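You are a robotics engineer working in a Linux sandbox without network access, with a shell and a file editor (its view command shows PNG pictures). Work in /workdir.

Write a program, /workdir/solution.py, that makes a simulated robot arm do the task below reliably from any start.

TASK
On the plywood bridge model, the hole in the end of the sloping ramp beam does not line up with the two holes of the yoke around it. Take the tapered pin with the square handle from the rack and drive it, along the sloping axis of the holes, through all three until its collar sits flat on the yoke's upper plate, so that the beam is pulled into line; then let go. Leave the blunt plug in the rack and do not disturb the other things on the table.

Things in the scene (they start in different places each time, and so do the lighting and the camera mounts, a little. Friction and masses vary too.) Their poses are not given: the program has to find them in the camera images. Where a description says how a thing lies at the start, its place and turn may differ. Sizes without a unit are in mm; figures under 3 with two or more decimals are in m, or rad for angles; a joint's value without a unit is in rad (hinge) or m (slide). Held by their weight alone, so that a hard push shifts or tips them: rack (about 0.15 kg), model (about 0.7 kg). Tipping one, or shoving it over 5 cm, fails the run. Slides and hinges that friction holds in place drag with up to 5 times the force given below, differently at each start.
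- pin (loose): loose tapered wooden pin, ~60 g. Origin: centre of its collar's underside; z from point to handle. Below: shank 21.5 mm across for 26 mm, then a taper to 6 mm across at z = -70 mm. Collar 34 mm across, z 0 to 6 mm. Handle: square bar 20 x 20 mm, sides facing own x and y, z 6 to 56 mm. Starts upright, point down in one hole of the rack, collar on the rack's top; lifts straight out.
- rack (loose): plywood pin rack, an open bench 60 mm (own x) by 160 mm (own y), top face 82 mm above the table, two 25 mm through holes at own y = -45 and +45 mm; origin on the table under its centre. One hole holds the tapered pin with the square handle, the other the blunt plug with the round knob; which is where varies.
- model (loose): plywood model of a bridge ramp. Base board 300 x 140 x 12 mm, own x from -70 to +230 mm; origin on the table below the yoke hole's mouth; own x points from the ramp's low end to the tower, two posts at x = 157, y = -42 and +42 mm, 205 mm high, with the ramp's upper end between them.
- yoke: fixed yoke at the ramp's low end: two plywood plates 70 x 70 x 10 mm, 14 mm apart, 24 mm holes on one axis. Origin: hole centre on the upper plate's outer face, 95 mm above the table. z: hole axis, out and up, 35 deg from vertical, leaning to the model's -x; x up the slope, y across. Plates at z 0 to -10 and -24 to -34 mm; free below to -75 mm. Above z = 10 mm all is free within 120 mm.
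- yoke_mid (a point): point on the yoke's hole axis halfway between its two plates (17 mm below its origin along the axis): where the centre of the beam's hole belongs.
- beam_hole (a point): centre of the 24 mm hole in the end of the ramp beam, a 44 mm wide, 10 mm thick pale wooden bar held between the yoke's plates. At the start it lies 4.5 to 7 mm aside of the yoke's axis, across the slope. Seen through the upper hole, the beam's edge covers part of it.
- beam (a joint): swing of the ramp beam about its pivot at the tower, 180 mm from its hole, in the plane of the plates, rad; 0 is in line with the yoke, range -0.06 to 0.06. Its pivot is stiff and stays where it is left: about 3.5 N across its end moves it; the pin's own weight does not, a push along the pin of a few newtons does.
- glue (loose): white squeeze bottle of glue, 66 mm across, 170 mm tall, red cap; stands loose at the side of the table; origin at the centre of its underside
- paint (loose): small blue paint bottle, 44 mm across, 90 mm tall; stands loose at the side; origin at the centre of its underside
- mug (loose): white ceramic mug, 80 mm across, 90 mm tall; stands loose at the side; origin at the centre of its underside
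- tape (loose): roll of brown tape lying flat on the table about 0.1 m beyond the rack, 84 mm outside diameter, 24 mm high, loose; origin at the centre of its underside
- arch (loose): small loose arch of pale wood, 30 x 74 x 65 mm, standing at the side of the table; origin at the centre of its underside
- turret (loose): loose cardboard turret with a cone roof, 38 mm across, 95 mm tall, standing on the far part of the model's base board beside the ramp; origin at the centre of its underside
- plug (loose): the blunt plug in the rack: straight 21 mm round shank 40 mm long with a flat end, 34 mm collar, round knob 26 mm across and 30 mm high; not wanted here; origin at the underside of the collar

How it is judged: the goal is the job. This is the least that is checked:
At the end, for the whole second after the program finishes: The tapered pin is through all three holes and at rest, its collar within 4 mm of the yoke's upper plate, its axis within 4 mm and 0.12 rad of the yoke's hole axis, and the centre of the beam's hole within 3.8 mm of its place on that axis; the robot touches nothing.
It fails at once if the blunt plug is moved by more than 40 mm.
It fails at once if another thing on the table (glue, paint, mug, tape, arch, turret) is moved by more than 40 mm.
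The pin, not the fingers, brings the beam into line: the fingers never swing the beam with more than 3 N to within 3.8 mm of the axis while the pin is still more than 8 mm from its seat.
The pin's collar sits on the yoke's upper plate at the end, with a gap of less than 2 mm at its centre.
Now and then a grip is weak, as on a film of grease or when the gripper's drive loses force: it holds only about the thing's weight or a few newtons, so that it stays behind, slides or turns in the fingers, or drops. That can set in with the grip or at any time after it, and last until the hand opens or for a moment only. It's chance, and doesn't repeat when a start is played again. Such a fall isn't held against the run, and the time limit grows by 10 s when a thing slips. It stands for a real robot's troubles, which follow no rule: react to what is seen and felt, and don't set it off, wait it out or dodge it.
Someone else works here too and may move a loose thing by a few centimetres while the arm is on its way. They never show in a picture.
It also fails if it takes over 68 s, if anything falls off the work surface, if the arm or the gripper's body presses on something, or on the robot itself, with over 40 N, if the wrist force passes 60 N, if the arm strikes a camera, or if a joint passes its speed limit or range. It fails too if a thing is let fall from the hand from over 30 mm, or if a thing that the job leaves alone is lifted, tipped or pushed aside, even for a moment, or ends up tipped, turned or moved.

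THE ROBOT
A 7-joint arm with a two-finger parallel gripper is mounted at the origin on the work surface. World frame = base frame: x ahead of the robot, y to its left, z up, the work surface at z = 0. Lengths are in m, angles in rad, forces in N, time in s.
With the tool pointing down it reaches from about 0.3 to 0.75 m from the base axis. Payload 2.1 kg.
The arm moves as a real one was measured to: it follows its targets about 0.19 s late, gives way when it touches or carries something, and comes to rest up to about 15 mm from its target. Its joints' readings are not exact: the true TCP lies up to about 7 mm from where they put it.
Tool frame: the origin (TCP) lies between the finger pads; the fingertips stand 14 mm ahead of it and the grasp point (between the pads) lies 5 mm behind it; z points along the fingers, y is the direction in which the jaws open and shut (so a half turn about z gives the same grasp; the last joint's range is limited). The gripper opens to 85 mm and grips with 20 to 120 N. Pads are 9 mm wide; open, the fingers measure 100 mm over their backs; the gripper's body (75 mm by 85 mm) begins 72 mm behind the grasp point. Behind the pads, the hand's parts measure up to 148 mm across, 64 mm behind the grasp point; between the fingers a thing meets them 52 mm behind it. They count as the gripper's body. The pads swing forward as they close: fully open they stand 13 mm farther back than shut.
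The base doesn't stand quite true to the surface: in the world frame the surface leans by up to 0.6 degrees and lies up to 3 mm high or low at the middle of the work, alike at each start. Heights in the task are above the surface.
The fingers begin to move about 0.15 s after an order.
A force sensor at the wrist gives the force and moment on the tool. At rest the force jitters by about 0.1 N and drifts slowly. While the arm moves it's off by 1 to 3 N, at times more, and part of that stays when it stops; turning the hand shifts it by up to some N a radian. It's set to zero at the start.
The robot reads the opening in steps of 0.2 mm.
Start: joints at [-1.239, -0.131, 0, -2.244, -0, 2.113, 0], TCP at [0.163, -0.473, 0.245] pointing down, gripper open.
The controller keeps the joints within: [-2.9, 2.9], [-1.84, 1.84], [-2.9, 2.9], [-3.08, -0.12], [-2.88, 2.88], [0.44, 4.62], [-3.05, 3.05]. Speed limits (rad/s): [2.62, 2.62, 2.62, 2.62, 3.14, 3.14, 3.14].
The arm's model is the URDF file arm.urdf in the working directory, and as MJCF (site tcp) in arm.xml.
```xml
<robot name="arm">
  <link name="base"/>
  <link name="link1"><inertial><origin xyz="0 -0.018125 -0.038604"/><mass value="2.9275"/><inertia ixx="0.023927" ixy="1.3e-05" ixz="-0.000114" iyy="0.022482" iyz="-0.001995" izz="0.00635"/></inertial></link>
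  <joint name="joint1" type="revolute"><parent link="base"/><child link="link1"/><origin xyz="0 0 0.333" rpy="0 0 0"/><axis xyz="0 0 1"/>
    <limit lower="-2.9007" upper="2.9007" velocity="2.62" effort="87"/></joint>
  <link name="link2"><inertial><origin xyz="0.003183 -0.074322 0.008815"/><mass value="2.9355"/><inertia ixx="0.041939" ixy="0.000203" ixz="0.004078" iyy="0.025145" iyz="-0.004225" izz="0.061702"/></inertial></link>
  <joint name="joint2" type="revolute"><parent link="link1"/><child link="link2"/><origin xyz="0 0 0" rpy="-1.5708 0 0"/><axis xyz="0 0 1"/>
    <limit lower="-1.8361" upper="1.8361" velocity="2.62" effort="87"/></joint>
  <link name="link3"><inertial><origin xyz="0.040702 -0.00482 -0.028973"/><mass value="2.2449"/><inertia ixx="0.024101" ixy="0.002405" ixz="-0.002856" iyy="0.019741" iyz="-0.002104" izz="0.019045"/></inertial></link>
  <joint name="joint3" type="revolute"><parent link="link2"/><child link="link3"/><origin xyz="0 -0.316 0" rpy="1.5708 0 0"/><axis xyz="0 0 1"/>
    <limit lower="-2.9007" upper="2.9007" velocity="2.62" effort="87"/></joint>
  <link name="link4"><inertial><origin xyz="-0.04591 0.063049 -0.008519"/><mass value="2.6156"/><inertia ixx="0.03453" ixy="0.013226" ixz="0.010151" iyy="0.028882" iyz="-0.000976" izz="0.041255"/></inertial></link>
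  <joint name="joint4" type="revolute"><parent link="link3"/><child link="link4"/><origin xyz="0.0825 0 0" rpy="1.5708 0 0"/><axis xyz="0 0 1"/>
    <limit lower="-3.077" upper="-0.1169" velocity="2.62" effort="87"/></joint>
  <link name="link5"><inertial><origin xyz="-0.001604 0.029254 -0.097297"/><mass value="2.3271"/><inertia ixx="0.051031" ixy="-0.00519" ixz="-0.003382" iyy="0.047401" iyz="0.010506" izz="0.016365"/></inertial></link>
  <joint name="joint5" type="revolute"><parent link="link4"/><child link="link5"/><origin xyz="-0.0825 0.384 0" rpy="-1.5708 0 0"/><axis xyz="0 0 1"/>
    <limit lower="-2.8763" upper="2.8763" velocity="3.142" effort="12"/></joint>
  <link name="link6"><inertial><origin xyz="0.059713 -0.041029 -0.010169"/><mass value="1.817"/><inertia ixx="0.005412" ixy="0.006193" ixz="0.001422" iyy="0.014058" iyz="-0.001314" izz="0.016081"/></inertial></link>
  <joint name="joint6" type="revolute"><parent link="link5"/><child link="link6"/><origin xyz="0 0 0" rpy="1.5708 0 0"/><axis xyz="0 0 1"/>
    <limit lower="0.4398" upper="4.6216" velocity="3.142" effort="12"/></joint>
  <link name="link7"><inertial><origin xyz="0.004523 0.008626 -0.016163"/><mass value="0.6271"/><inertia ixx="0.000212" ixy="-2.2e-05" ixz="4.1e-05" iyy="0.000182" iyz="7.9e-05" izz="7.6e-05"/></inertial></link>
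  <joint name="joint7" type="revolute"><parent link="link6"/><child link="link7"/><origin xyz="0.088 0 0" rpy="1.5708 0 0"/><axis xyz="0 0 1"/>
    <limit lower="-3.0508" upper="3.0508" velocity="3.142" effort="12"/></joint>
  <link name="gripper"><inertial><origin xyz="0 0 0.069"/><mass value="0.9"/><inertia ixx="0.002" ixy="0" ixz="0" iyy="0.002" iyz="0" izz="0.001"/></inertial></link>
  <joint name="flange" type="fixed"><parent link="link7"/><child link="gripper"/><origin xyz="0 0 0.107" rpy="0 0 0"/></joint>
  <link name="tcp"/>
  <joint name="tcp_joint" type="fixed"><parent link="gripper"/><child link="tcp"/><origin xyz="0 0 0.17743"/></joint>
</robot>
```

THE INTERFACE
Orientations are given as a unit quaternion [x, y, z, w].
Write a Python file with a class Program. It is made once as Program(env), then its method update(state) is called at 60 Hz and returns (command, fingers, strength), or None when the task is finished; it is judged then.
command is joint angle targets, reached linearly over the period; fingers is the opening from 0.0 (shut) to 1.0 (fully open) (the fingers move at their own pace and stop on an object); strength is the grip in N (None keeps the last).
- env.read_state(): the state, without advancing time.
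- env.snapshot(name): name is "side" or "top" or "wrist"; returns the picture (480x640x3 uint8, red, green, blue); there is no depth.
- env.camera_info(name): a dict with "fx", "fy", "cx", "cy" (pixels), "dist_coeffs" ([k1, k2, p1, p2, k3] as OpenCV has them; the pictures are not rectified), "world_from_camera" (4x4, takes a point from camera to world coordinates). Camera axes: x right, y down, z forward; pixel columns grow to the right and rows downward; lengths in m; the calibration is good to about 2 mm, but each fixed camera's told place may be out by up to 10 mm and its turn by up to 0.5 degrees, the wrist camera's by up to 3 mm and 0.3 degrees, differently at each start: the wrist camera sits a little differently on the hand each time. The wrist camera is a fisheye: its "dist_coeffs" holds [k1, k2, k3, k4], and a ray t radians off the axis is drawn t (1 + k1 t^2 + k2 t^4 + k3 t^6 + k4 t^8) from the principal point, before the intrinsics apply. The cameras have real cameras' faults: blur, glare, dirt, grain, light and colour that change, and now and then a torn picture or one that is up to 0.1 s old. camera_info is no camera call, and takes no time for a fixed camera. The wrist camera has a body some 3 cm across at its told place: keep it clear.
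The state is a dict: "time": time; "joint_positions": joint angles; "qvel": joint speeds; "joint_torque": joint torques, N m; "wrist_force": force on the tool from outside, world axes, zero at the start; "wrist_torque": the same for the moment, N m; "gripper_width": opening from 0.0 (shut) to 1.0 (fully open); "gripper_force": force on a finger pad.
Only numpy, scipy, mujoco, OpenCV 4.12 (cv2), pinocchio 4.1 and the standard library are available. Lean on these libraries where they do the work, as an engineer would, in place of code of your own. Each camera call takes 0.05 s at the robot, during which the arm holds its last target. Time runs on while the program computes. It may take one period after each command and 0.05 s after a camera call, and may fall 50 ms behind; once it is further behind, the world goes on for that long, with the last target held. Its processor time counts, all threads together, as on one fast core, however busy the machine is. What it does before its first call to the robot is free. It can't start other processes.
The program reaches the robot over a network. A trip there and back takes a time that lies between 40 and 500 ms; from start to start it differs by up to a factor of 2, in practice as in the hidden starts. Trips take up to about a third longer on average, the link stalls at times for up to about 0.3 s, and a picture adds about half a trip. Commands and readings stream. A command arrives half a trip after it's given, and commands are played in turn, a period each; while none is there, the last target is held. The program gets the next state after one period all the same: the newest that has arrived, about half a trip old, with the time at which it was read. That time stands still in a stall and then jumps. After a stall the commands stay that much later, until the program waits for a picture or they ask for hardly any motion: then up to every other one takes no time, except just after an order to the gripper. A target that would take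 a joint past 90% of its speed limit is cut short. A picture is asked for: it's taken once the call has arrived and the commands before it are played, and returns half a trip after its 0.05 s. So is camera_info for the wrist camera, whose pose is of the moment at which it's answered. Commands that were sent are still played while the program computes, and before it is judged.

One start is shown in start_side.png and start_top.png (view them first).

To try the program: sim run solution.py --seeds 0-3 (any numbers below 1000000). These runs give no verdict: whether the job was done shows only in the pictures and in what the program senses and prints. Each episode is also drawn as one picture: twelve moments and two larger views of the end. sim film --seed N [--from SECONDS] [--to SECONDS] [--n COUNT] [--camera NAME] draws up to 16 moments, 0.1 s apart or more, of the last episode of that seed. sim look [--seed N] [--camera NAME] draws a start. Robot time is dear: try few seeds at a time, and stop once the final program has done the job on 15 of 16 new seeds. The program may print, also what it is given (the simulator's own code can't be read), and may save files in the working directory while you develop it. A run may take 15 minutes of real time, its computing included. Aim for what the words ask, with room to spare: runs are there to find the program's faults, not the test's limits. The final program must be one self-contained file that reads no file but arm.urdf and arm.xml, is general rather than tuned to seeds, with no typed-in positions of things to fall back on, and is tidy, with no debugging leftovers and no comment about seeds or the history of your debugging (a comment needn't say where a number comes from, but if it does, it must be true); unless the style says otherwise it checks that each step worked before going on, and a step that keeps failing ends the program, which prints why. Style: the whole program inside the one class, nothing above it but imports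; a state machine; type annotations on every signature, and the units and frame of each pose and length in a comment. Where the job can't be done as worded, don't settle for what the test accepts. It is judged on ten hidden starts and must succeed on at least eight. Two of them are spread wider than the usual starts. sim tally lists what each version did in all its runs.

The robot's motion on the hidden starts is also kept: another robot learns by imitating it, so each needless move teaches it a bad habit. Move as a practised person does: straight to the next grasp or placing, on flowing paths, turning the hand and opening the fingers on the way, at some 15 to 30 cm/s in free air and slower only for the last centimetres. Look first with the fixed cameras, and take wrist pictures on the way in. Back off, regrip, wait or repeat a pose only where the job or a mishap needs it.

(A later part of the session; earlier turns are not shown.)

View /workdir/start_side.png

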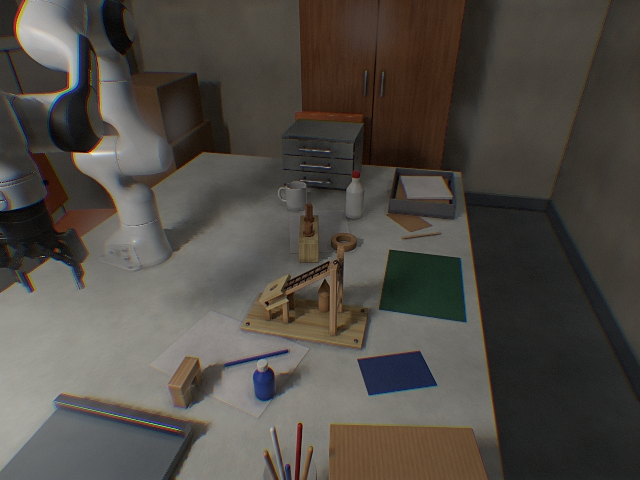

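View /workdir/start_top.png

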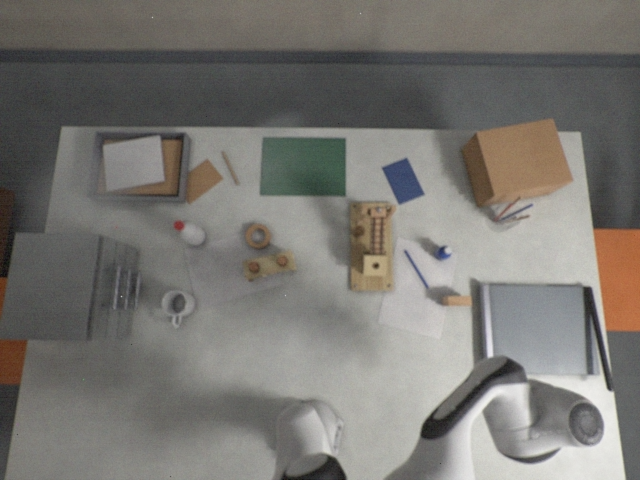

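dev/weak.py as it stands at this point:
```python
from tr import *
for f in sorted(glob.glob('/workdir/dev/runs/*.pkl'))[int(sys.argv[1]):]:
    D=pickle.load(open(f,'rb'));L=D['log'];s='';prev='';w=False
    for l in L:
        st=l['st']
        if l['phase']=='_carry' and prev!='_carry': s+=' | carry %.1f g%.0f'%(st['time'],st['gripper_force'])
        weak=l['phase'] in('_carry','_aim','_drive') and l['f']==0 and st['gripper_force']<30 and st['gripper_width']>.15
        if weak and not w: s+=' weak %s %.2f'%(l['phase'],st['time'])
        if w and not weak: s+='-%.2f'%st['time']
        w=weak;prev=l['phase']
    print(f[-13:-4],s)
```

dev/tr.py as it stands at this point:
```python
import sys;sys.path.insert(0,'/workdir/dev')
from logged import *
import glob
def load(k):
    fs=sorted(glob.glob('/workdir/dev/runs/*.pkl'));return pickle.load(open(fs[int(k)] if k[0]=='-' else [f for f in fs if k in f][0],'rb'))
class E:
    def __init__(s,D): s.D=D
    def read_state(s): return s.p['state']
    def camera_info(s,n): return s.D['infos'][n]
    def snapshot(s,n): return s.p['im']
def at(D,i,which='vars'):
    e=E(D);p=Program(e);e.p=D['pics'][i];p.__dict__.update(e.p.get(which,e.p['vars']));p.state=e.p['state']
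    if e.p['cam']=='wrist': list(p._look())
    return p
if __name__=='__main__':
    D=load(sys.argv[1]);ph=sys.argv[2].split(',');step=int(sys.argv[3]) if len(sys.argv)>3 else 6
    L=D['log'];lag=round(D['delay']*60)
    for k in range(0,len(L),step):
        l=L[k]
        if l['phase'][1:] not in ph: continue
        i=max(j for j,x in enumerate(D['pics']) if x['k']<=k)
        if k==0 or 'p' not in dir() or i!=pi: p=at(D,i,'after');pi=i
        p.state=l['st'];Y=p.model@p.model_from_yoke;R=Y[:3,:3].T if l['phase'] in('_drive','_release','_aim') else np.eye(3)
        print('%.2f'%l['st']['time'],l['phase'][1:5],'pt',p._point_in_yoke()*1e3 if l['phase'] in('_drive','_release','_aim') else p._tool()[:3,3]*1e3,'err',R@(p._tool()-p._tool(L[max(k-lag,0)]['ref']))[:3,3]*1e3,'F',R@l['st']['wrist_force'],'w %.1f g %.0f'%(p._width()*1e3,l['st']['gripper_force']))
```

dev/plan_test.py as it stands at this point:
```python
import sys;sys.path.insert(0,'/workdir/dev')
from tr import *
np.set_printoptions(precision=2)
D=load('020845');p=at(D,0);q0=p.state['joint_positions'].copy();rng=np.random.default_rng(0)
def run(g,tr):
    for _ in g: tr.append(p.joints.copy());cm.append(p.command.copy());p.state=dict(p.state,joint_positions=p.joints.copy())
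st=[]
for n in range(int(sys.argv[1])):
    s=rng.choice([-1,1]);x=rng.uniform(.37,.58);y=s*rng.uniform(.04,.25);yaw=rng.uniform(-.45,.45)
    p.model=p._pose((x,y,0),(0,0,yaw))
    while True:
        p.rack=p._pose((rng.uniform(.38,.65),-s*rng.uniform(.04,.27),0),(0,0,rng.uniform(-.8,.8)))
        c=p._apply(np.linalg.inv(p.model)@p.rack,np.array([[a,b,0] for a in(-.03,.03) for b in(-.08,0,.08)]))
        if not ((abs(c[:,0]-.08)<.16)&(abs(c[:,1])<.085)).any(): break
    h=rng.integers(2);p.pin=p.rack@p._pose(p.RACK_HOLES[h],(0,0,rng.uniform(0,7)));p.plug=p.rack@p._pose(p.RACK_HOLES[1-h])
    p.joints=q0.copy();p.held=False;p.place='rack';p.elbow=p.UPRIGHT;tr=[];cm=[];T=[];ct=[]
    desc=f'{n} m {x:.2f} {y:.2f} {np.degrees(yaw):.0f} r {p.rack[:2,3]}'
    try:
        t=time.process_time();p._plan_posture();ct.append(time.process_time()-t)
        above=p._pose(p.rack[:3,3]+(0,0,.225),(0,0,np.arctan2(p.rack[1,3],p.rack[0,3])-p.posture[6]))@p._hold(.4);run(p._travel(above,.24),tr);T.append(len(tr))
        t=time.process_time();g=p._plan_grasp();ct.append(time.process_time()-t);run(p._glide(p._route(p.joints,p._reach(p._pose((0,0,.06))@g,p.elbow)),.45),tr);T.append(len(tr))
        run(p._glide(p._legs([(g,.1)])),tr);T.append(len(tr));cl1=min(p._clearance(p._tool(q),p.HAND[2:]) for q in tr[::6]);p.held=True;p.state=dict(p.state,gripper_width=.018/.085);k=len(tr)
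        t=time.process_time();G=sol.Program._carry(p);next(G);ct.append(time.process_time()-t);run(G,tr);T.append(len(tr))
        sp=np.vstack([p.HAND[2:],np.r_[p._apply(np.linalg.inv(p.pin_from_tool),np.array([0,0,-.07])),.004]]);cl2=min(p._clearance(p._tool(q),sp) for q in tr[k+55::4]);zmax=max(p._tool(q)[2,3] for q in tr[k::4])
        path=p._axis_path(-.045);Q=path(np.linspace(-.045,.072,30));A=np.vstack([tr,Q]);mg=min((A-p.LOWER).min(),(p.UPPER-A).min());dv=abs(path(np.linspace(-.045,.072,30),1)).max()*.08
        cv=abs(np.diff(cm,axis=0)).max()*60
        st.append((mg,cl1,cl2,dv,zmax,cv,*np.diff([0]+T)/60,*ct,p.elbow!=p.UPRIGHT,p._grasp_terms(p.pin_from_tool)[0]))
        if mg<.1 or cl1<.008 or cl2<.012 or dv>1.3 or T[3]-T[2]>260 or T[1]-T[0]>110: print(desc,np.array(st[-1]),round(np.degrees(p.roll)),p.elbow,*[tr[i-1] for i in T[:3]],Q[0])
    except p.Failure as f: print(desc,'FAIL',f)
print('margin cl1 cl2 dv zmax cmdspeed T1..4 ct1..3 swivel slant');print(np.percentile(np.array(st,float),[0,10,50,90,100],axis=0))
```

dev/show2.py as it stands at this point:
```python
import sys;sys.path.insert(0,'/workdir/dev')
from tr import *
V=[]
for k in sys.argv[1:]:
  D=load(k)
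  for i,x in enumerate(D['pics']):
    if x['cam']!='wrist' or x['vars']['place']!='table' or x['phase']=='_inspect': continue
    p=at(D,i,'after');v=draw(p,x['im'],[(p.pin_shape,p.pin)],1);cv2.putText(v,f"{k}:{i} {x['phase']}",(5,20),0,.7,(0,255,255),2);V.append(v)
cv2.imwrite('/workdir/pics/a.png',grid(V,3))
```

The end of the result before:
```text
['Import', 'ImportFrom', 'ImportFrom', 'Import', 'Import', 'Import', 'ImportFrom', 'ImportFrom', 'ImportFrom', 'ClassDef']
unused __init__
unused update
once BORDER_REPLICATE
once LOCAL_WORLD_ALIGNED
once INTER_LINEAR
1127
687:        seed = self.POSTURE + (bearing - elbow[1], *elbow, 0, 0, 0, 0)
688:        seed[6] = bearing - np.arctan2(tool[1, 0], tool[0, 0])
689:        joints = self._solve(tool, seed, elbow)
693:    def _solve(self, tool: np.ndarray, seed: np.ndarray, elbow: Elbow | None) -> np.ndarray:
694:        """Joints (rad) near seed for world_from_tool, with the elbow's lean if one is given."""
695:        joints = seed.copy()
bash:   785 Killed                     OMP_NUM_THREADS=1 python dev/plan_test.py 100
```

```bash
cd /workdir && sed -i '687,695s/\bseed\b/guess/g' solution.py && sed -i 's/gripper_width=.018\/.085)/gripper_width=.018\/.085,gripper_force=78.)/' dev/plan_test.py && OMP_NUM_THREADS=1 timeout 600 python dev/plan_test.py 100; cat dev/sum.py
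```

```text
margin cl1 cl2 dv zmax cmdspeed T1..4 ct1..3 swivel slant
[[0.15 0.01 0.01 0.17 0.23 0.79 2.03 0.82 1.18 1.87 0.02 0.01 0.01 0.   0.52]
 [0.19 0.02 0.02 0.24 0.24 1.13 2.08 0.82 1.18 2.28 0.03 0.01 0.01 0.   0.52]
 [0.23 0.04 0.03 0.33 0.25 1.5  2.89 0.83 1.18 2.73 0.04 0.02 0.02 0.   0.52]
 [0.39 0.04 0.03 1.17 0.29 1.83 3.9  1.04 1.18 3.21 0.05 0.02 0.03 1.   0.52]
 [0.63 0.04 0.03 1.22 0.36 2.34 4.25 1.5  1.18 3.93 0.06 0.03 0.03 1.   0.52]]
import sys;sys.path.insert(0,'/workdir/dev')
from tr import *
for f in sorted(glob.glob('dev/runs/*.pkl'))[int(sys.argv[1]):]:
    D=pickle.load(open(f,'rb'));L=D['log'];o=f[-13:-4]+' T %.1f'%L[-1]['st']['time']
    gf=np.array([l['st']['gripper_force'] for l in L if l['phase'] in('_carry','_aim','_drive')]+[99]);o+=f' weak {(gf<60).sum()}'
    ai=[i for i,x in enumerate(D['pics']) if x['phase']=='_aim'];ins=[i for i,x in enumerate(D['pics']) if x['phase']=='_inspect']
    if ai and ins:
        p=at(D,ai[-1],'after');Y=p._yoke();pts=[];Fs=[]
        for l in L[D['pics'][ai[-1]]['k']:D['pics'][ins[0]]['k']]:
            p.state=l['st'];pts.append(p._point_in_yoke()*1e3);Fs.append(Y[:3,:3].T@l['st']['wrist_force'])
        if pts:
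            pts=np.array(pts);Fs=np.array(Fs);k=np.argmax(pts[:,2]<-11);w=(pts[:,2]<-35)&(pts[:,2]>-60)&(np.arange(len(pts))<pts[:,2].argmin())
            m0=D['pics'][ai[0]]['after']['model'];a=D['pics'][ins[-1]]['after'];s=np.linalg.inv(a['model']@p.model_from_yoke)@a['pin']
            o+=f" beam {p.beam_offset*1e3:.1f} entry {pts[k,:2]} seat {pts[pts[:,2].argmin()]} Fwedge {Fs[w,2].max() if w.any() else 0:.0f} Fmax {Fs.max(0)} moved {np.linalg.norm((a['model']-m0)[:2,3])*1e3:.1f} gap {s[2,3]*1e3:.1f} tilt {np.degrees(s[:2,2])} sl {np.degrees(p._grasp_terms(p.pin_from_tool)[0]):.0f} {p._grasp_terms(p.pin_from_tool)[1][::2]*1e3} {p.elbow[1]}"
    print(o)
    for e in D['ev']:
        if ("->" in e and "'')" not in e) or 'Error' in e: print('      ',e.strip()[:110])
```

```bash
cd /workdir && cp solution.py dev/v5.py; sim run dev/logged.py --seeds 100-103; python dev/sum.py -4
```

```text
seed 100: ran (16.64 s, 1.02 s of it while the program computed)
  peaks (forces smoothed over 0.04 s; joint_speed as a share of its limit): {'wrist_N': 10.09, 'joint_speed': 0.42}
  printed:
    The pin is seated.
    log 022321.76 delay 0.30
seed 101: ran (17.43 s, 1.09 s of it while the program computed)
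  peaks (forces smoothed over 0.04 s; joint_speed as a share of its limit): {'wrist_N': 10.02, 'joint_speed': 0.37}
  printed:
    The pin is seated.
    log 022318.26 delay 0.34
seed 102: ran (15.62 s, 1.06 s of it while the program computed)
  peaks (forces smoothed over 0.04 s; joint_speed as a share of its limit): {'wrist_N': 12.21, 'joint_speed': 0.45}
  printed:
    The pin is seated.
    log 022317.55 delay 0.22
seed 103: ran (16.97 s, 1.0 s of it while the program computed)
  peaks (forces smoothed over 0.04 s; joint_speed as a share of its limit): {'wrist_N': 8.99, 'joint_speed': 0.34}
  printed:
    The pin is seated.
    log 022318.60 delay 0.20
seed 100 drawn, picture: /workdir/pics/film_55_100.png
seed 101 drawn, picture: /workdir/pics/film_55_101.png
seed 102 drawn, picture: /workdir/pics/film_55_102.png
seed 103 drawn, picture: /workdir/pics/film_55_103.png
4 run
022317.55 T 13.7 weak 0 beam -5.5 entry [ 0.5 -3. ] seat [ -2.   -1.6 -67.9] Fwedge 4 Fmax [ 4.6  0.9 11.1] moved 0.8 gap 0.7 tilt [-0.2 -1.3] sl 30 [-1.6 30.7] 0.0
022318.26 T 15.5 weak 0 beam -4.5 entry [-1.  -4.3] seat [ -2.6  -0.3 -70.3] Fwedge 5 Fmax [ 5.1  3.9 12.7] moved 1.6 gap 0.3 tilt [0.1 0.3] sl 30 [-0.2 31.5] 0.0
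022318.60 T 15.2 weak 0 beam -7.0 entry [-0.8 -4.5] seat [ -2.6  -0.3 -69.6] Fwedge 5 Fmax [ 6.8  2.2 11.5] moved 1.7 gap 0.5 tilt [ 0.  -0.4] sl 30 [ 0.  31.8] 0.0
022321.76 T 14.8 weak 289 beam -5.5 entry [-0.2 -2.6] seat [ -3.8  -2.3 -69.3] Fwedge 5 Fmax [ 4.9  1.1 10.6] moved 1.1 gap 1.3 tilt [-0.8  0.4] sl 30 [-1.3 30.1] 0.0
```

```bash
cd /workdir && python dev/weak.py -4; python dev/tr.py 022321.76 carry,aim,drive 14; cat > dev/ends.py <<'E'
import sys,cv2,numpy as np,glob,os
V=[]
for s in sys.argv[1:]:
    f=max(glob.glob(f'/workdir/pics/film_*_{s}.png'),key=os.path.getmtime);im=cv2.imread(f)
    a=cv2.resize(im[760:960,200:400],(400,400),interpolation=cv2.INTER_CUBIC);b=cv2.resize(im[760:1060,700:1100],(533,400),interpolation=cv2.INTER_CUBIC)
    v=np.hstack([a,b]);cv2.putText(v,s,(5,25),0,.9,(0,255,255),2);V.append(v)
if len(V)%2: V.append(V[0]*0)
cv2.imwrite('/workdir/pics/a.png',np.vstack([np.hstack(V[i:i+2]) for i in range(0,len(V),2)]))
E
python dev/ends.py 100 101 102 103
```

View /workdir/pics/a.png

```text
022317.55  | carry 6.3 g78
022318.26  | carry 7.5 g78
022318.60  | carry 7.6 g78
022321.76  | carry 6.6 g78 weak _carry 6.97-12.13
6.80 carr pt [ 574.7 -205.8  113.1] err [ 0.5 -0.3  1.5] F [-0.3  0.3  0.2] w 17.9 g 78
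7.03 carr pt [ 574.7 -205.8  113.1] err [ 0.5 -0.3  1.4] F [-0.1  0.4 -0.3] w 19.0 g 30
7.27 carr pt [ 575.6 -205.9  122. ] err [ 1.2 -0.4  1.3] F [ 0.2 -0.1 -0.8] w 19.0 g 30
7.49 carr pt [ 576.7 -205.5  152.4] err [2.1 0.1 1.7] F [ 0.1  1.1 -0.5] w 19.0 g 30
7.73 carr pt [ 577.4 -205.3  201.8] err [2.3 0.3 4.3] F [ 0.3 -1.1 -0.8] w 19.0 g 30
7.97 carr pt [ 574.5 -181.1  246.2] err [1.4 4.8 2.6] F [ 1.  -1.5  0.7] w 19.0 g 30
8.20 carr pt [ 564.2 -119.6  268.5] err [2.1 7.5 2.2] F [ 0.7 -0.  -0.5] w 19.0 g 30
8.43 carr pt [542.4 -60.6 283.8] err [2.8 7.5 1.4] F [ 1.2 -1.1 -1.6] w 19.0 g 30
8.67 carr pt [510.2  -9.3 295.6] err [2.1 7.2 1.5] F [ 0.6  0.6 -1.1] w 19.0 g 30
8.90 carr pt [473.1  34.  297.9] err [ 1.5  7.2 -0. ] F [-0.3  0.3  0.7] w 19.0 g 30
9.13 carr pt [441.   75.7 273.7] err [ 1.1  7.5 -2.6] F [-1.9 -0.2 -1.1] w 19.0 g 30
9.35 carr pt [409.  113.5 243.9] err [ 2.7  4.5 -0.5] F [ 1.   0.4 -1.8] w 19.0 g 30
9.60 carr pt [370.1 147.9 212.5] err [ 0.8  4.9 -1.7] F [-1.3  1.7 -1.7] w 19.0 g 30
10.38 driv pt [-5.4 -9.6 38.5] err [ 0.4  1.  -1.6] F [-0.4  0.2 -0.1] w 19.0 g 30
10.62 driv pt [-4.9 -8.8 36.3] err [ 0.9  1.6 -2.2] F [-0.4  0.5  0.7] w 19.0 g 30
10.84 driv pt [-1.8 -4.4 20.1] err [ 0.4  1.3 -2. ] F [ 0.  -0.1  0. ] w 19.0 g 30
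11.07 driv pt [-0.4 -3.   5.1] err [-0.4 -0.2 -0.5] F [-0.5  0.1 -0.2] w 19.0 g 30
11.32 driv pt [-0.2 -2.7 -4.9] err [-0.2  0.  -0.2] F [-1.   0.3 -0.1] w 19.0 g 30
11.55 driv pt [ -0.2  -2.6 -14.3] err [-0.2  0.1 -0.2] F [-0.5  0.7 -0.2] w 19.0 g 30
11.78 driv pt [ -0.3  -2.3 -25.1] err [-0.2  0.2 -0.5] F [-0.8  0.2 -0.1] w 19.0 g 30
12.02 driv pt [ -0.7  -1.3 -36.4] err [-0.5  0.1 -0.3] F [-0.5  0.5 -0.3] w 19.0 g 30
12.25 driv pt [ -4.1  -2.6 -44.4] err [-3.5 -1.6  1.3] F [ 1.5 -0.4  4.6] w 17.6 g 79
12.48 driv pt [ -3.8  -2.6 -50.2] err [-3.2 -1.8  4.9] F [1.1 0.2 4.7] w 17.6 g 79
12.72 driv pt [ -3.9  -2.5 -59.4] err [-3.4 -1.8  5. ] F [ 2.9 -0.1  3.4] w 17.6 g 79
12.94 driv pt [ -4.   -2.4 -66.2] err [-3.4 -1.7  4.6] F [ 3.6 -0.5  4. ] w 17.6 g 79
13.18 driv pt [ -3.8  -2.3 -69.3] err [-3.2 -1.6  4.8] F [ 2.8 -1.4  8.6] w 17.6 g 80
```

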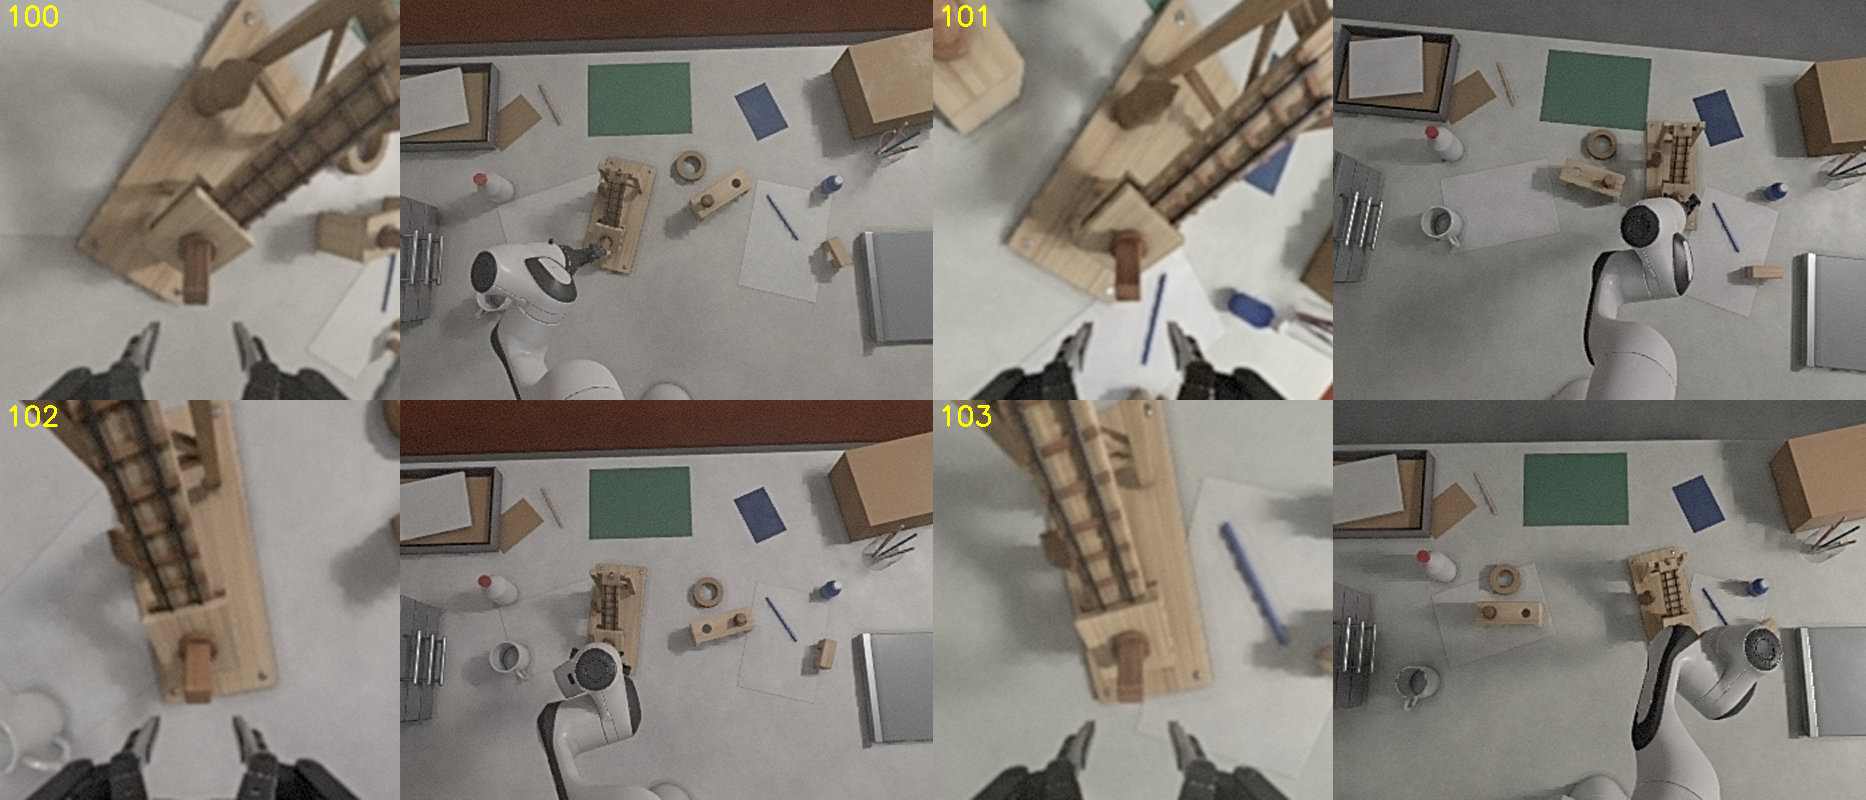

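```bash
cd /workdir && sim run dev/logged.py --seeds 104-107 | grep -v -e drawn -e printed; python dev/sum.py -4; python dev/weak.py -4; python dev/ends.py 104 105 106 107
```

View /workdir/pics/a.png

```text
seed 104: ran (20.92 s, 1.15 s of it while the program computed)
  peaks (forces smoothed over 0.04 s; joint_speed as a share of its limit): {'wrist_N': 8.23, 'joint_speed': 0.44}
    8.2 s: the grip is weak
    The pin is seated.
    log 022384.39 delay 0.32
seed 105: ran (16.28 s, 0.88 s of it while the program computed)
  peaks (forces smoothed over 0.04 s; joint_speed as a share of its limit): {'wrist_N': 13.54, 'joint_speed': 0.46}
    The pin is seated.
    log 022375.55 delay 0.26
seed 106: ran (16.82 s, 0.95 s of it while the program computed)
  peaks (forces smoothed over 0.04 s; joint_speed as a share of its limit): {'wrist_N': 10.38, 'joint_speed': 0.44}
    The pin is seated.
    log 022375.11 delay 0.26
seed 107: ran (17.57 s, 1.02 s of it while the program computed)
  peaks (forces smoothed over 0.04 s; joint_speed as a share of its limit): {'wrist_N': 23.21, 'joint_speed': 0.46}
    The pin is seated.
    log 022377.28 delay 0.26
4 run
022375.11 T 14.9 weak 0 beam -6.0 entry [-1.1 -4.5] seat [ -2.7  -0.7 -70.7] Fwedge 5 Fmax [ 6.7  4.3 12.6] moved 0.9 gap 0.5 tilt [-0.8  0.4] sl 30 [ 0.1 32. ] 0.0
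022375.55 T 14.3 weak 0 beam -6.0 entry [-0.5 -2.3] seat [ -1.5  -2.1 -66.9] Fwedge 4 Fmax [ 7.8  0.2 16.5] moved 1.0 gap 0.9 tilt [-0.4 -0.1] sl 30 [-1.6 30. ] 0.0
022377.28 T 15.8 weak 0 beam -5.5 entry [-0.1 -3.4] seat [  1.6   2.2 -73.6] Fwedge 5 Fmax [ 6.9  2.2 22.9] moved 6.2 gap -0.8 tilt [-1.   0.1] sl 30 [-3.1 32. ] -0.65
022384.39 T 19.0 weak 66 beam -6.0 entry [ 0. -3.] seat [ -4.6  -1.3 -71.2] Fwedge 4 Fmax [ 4.5  1.5 11.9] moved 0.6 gap -1.2 tilt [-0.5  0.7] sl 30 [-3.2 32. ] 0.0
       -> ('line_up', 'the grip is weak') err [1.  0.1 2.3] w 30.8
022375.11  | carry 7.4 g78
022375.55  | carry 6.2 g78
022377.28  | carry 6.9 g78
022384.39  | carry 6.9 g78 weak _carry 7.12-7.78 | carry 11.0 g78
```

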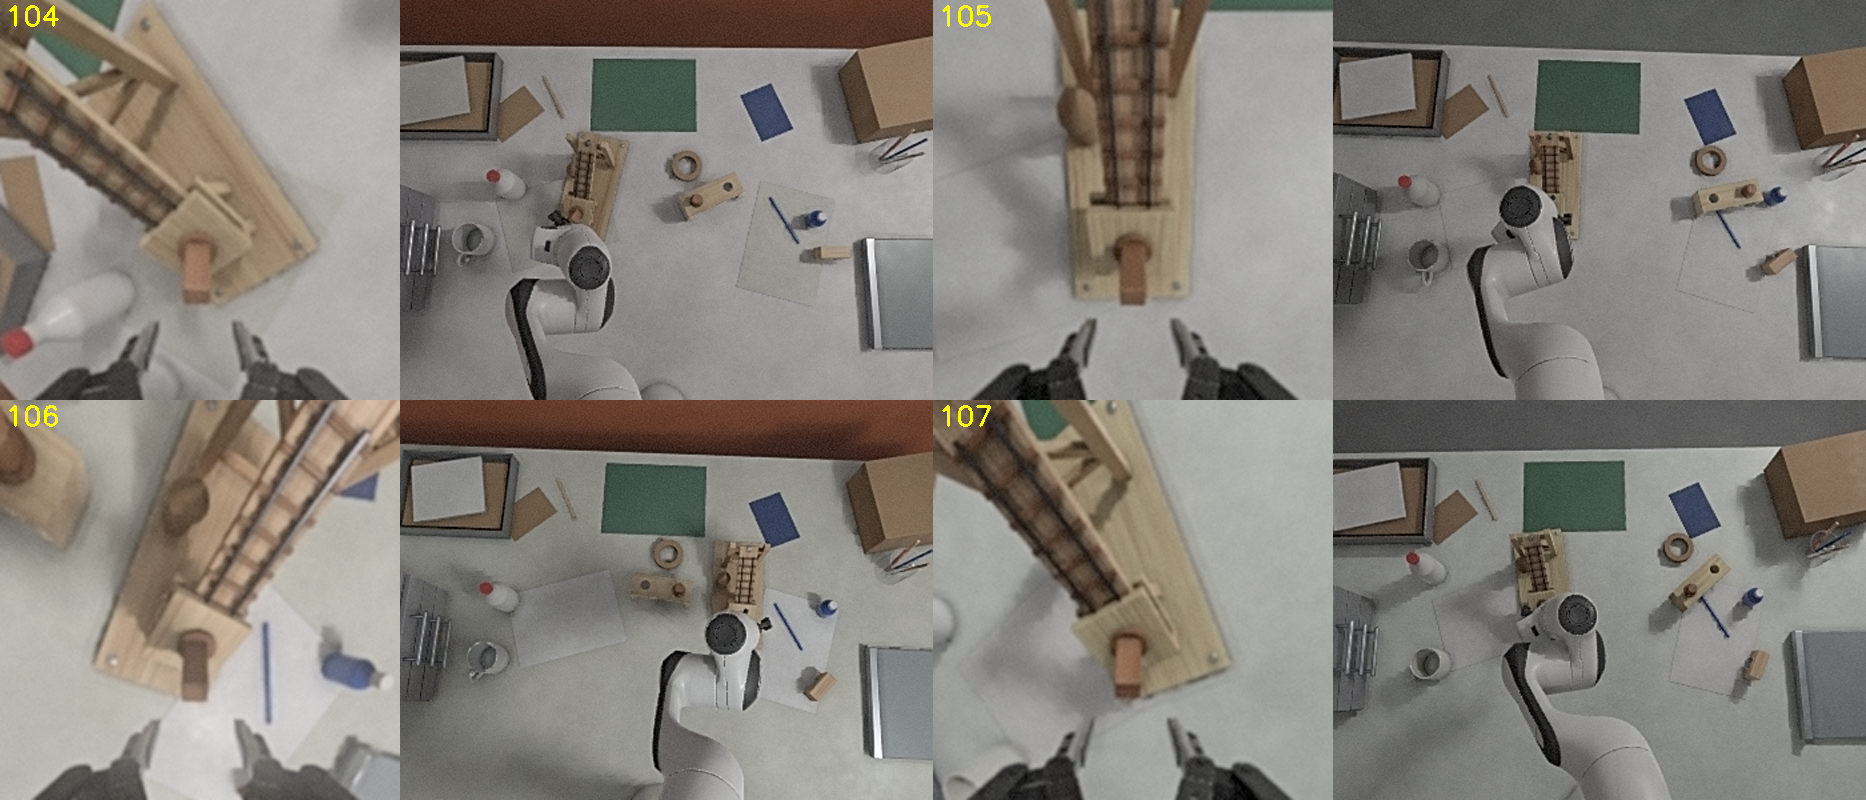

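```bash
cd /workdir && sim run dev/logged.py --seeds 108-111 | grep -v -e drawn -e printed; python dev/sum.py -4; python dev/weak.py -4; python dev/ends.py 108 109 110 111
```

View /workdir/pics/a.png

```text
seed 108: ran (16.42 s, 0.97 s of it while the program computed)
  peaks (forces smoothed over 0.04 s; joint_speed as a share of its limit): {'wrist_N': 12.38, 'joint_speed': 0.39}
    The pin is seated.
    log 022428.70 delay 0.26
seed 109: ran (16.61 s, 0.88 s of it while the program computed)
  peaks (forces smoothed over 0.04 s; joint_speed as a share of its limit): {'wrist_N': 14.88, 'joint_speed': 0.36}
    The pin is seated.
    log 022427.83 delay 0.21
seed 110: ran (16.4 s, 0.95 s of it while the program computed)
  peaks (forces smoothed over 0.04 s; joint_speed as a share of its limit): {'wrist_N': 11.24, 'joint_speed': 0.32}
    The pin is seated.
    log 022428.61 delay 0.30
seed 111: ran (16.31 s, 1.0 s of it while the program computed)
  peaks (forces smoothed over 0.04 s; joint_speed as a share of its limit): {'wrist_N': 23.83, 'joint_speed': 0.45}
    The pin is seated.
    log 022428.94 delay 0.29
4 run
022427.83 T 14.7 weak 0 beam -4.5 entry [ 0.4 -3.2] seat [ -2.1   1.3 -68.8] Fwedge 5 Fmax [ 7.7  3.2 16.4] moved 1.8 gap 1.3 tilt [-0.4  0.1] sl 30 [-0.7 31.8] 0.0
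022428.61 T 14.5 weak 0 beam -6.0 entry [-0.9 -3.5] seat [ -2.7  -0.7 -70. ] Fwedge 7 Fmax [ 5.1  3.5 14.2] moved 1.0 gap 0.4 tilt [-0.5  0.5] sl 30 [-0.1 32.5] 0.0
022428.70 T 14.6 weak 0 beam -6.5 entry [ 0.5 -3.7] seat [ -5.2  -0.5 -70.5] Fwedge 5 Fmax [ 5.3  1.6 12.6] moved 1.0 gap 0.1 tilt [ 0.2 -0.1] sl 30 [-4.6 32.9] 0.0
022428.94 T 14.4 weak 0 beam -7.0 entry [-0.3 -4.2] seat [ -0.9  -3.1 -72.1] Fwedge 8 Fmax [ 6.3  3.9 23.8] moved 3.0 gap 0.5 tilt [-0.9  0. ] sl 30 [-0.5 31.8] 0.65
022427.83  | carry 7.1 g78
022428.61  | carry 7.2 g78
022428.70  | carry 6.8 g78
022428.94  | carry 7.0 g78
```

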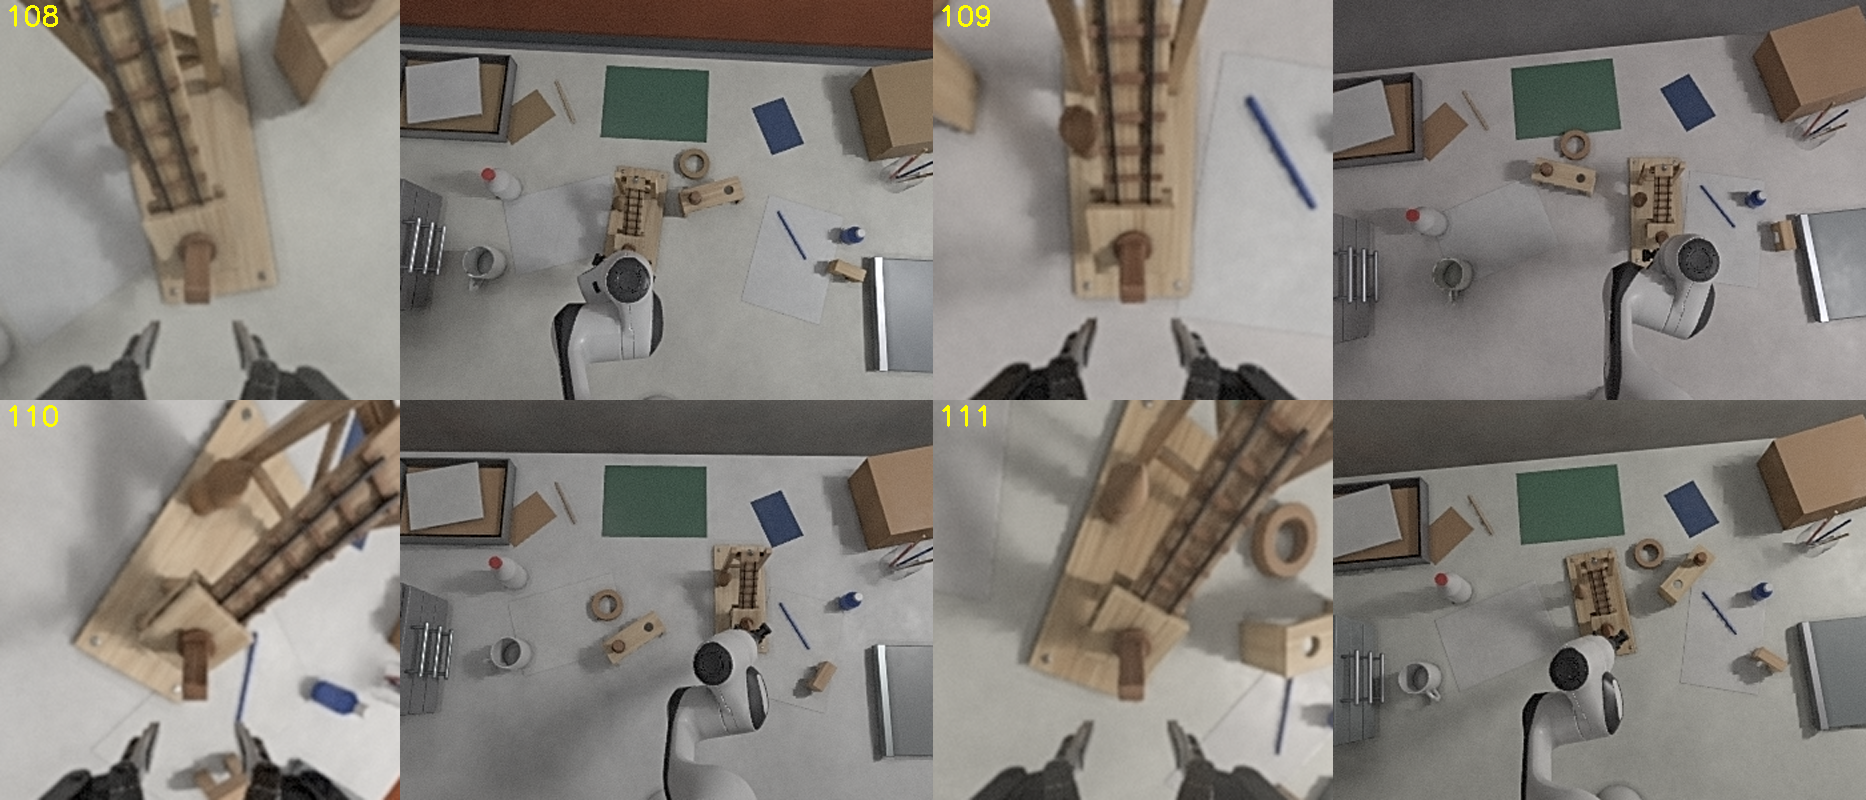

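```bash
cd /workdir && cmp solution.py dev/v5.py && sim run solution.py --seeds 112-115 | grep -v -e printed; python dev/ends.py 112 113 114 115
cat > dev/beam_after.py <<'E'
from tr import *
for f in sorted(glob.glob('/workdir/dev/runs/*.pkl'))[-12:]:
    D=pickle.load(open(f,'rb'));p=at(D,len(D['pics'])-1,'after');b=p.beam_offset;p._see_beam();print(f[-13:-4],'%.1f -> %.1f'%(b*1e3,p.beam_offset*1e3))
E
python dev/beam_after.py
```

View /workdir/pics/a.png

```text
seed 112: ran (15.22 s, 1.01 s of it while the program computed)
  peaks (forces smoothed over 0.04 s; joint_speed as a share of its limit): {'wrist_N': 11.1, 'joint_speed': 0.43}
    The pin is seated.
seed 113: ran (15.17 s, 1.04 s of it while the program computed)
  peaks (forces smoothed over 0.04 s; joint_speed as a share of its limit): {'wrist_N': 11.87, 'joint_speed': 0.43}
    The pin is seated.
seed 114: ran (16.84 s, 1.0 s of it while the program computed)
  peaks (forces smoothed over 0.04 s; joint_speed as a share of its limit): {'wrist_N': 13.04, 'joint_speed': 0.3}
    The pin is seated.
seed 115: ran (17.08 s, 1.07 s of it while the program computed)
  peaks (forces smoothed over 0.04 s; joint_speed as a share of its limit): {'wrist_N': 10.7, 'joint_speed': 0.3}
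    The pin is seated.
seed 112 drawn, picture: /workdir/pics/film_67_112.png
seed 113 drawn, picture: /workdir/pics/film_67_113.png
seed 114 drawn, picture: /workdir/pics/film_67_114.png
seed 115 drawn, picture: /workdir/pics/film_67_115.png
4 run
022317.55 -5.5 -> -4.0
022318.26 -4.5 -> -3.0
022318.60 -7.0 -> -4.0
022321.76 -5.5 -> -2.5
022375.11 -6.0 -> -3.0
022375.55 -6.0 -> -3.0
022377.28 -5.5 -> -3.0
022384.39 -6.0 -> -3.0
022427.83 -4.5 -> -3.0
022428.61 -6.0 -> -2.0
022428.70 -6.5 -> -4.0
022428.94 -7.0 -> -2.5
```

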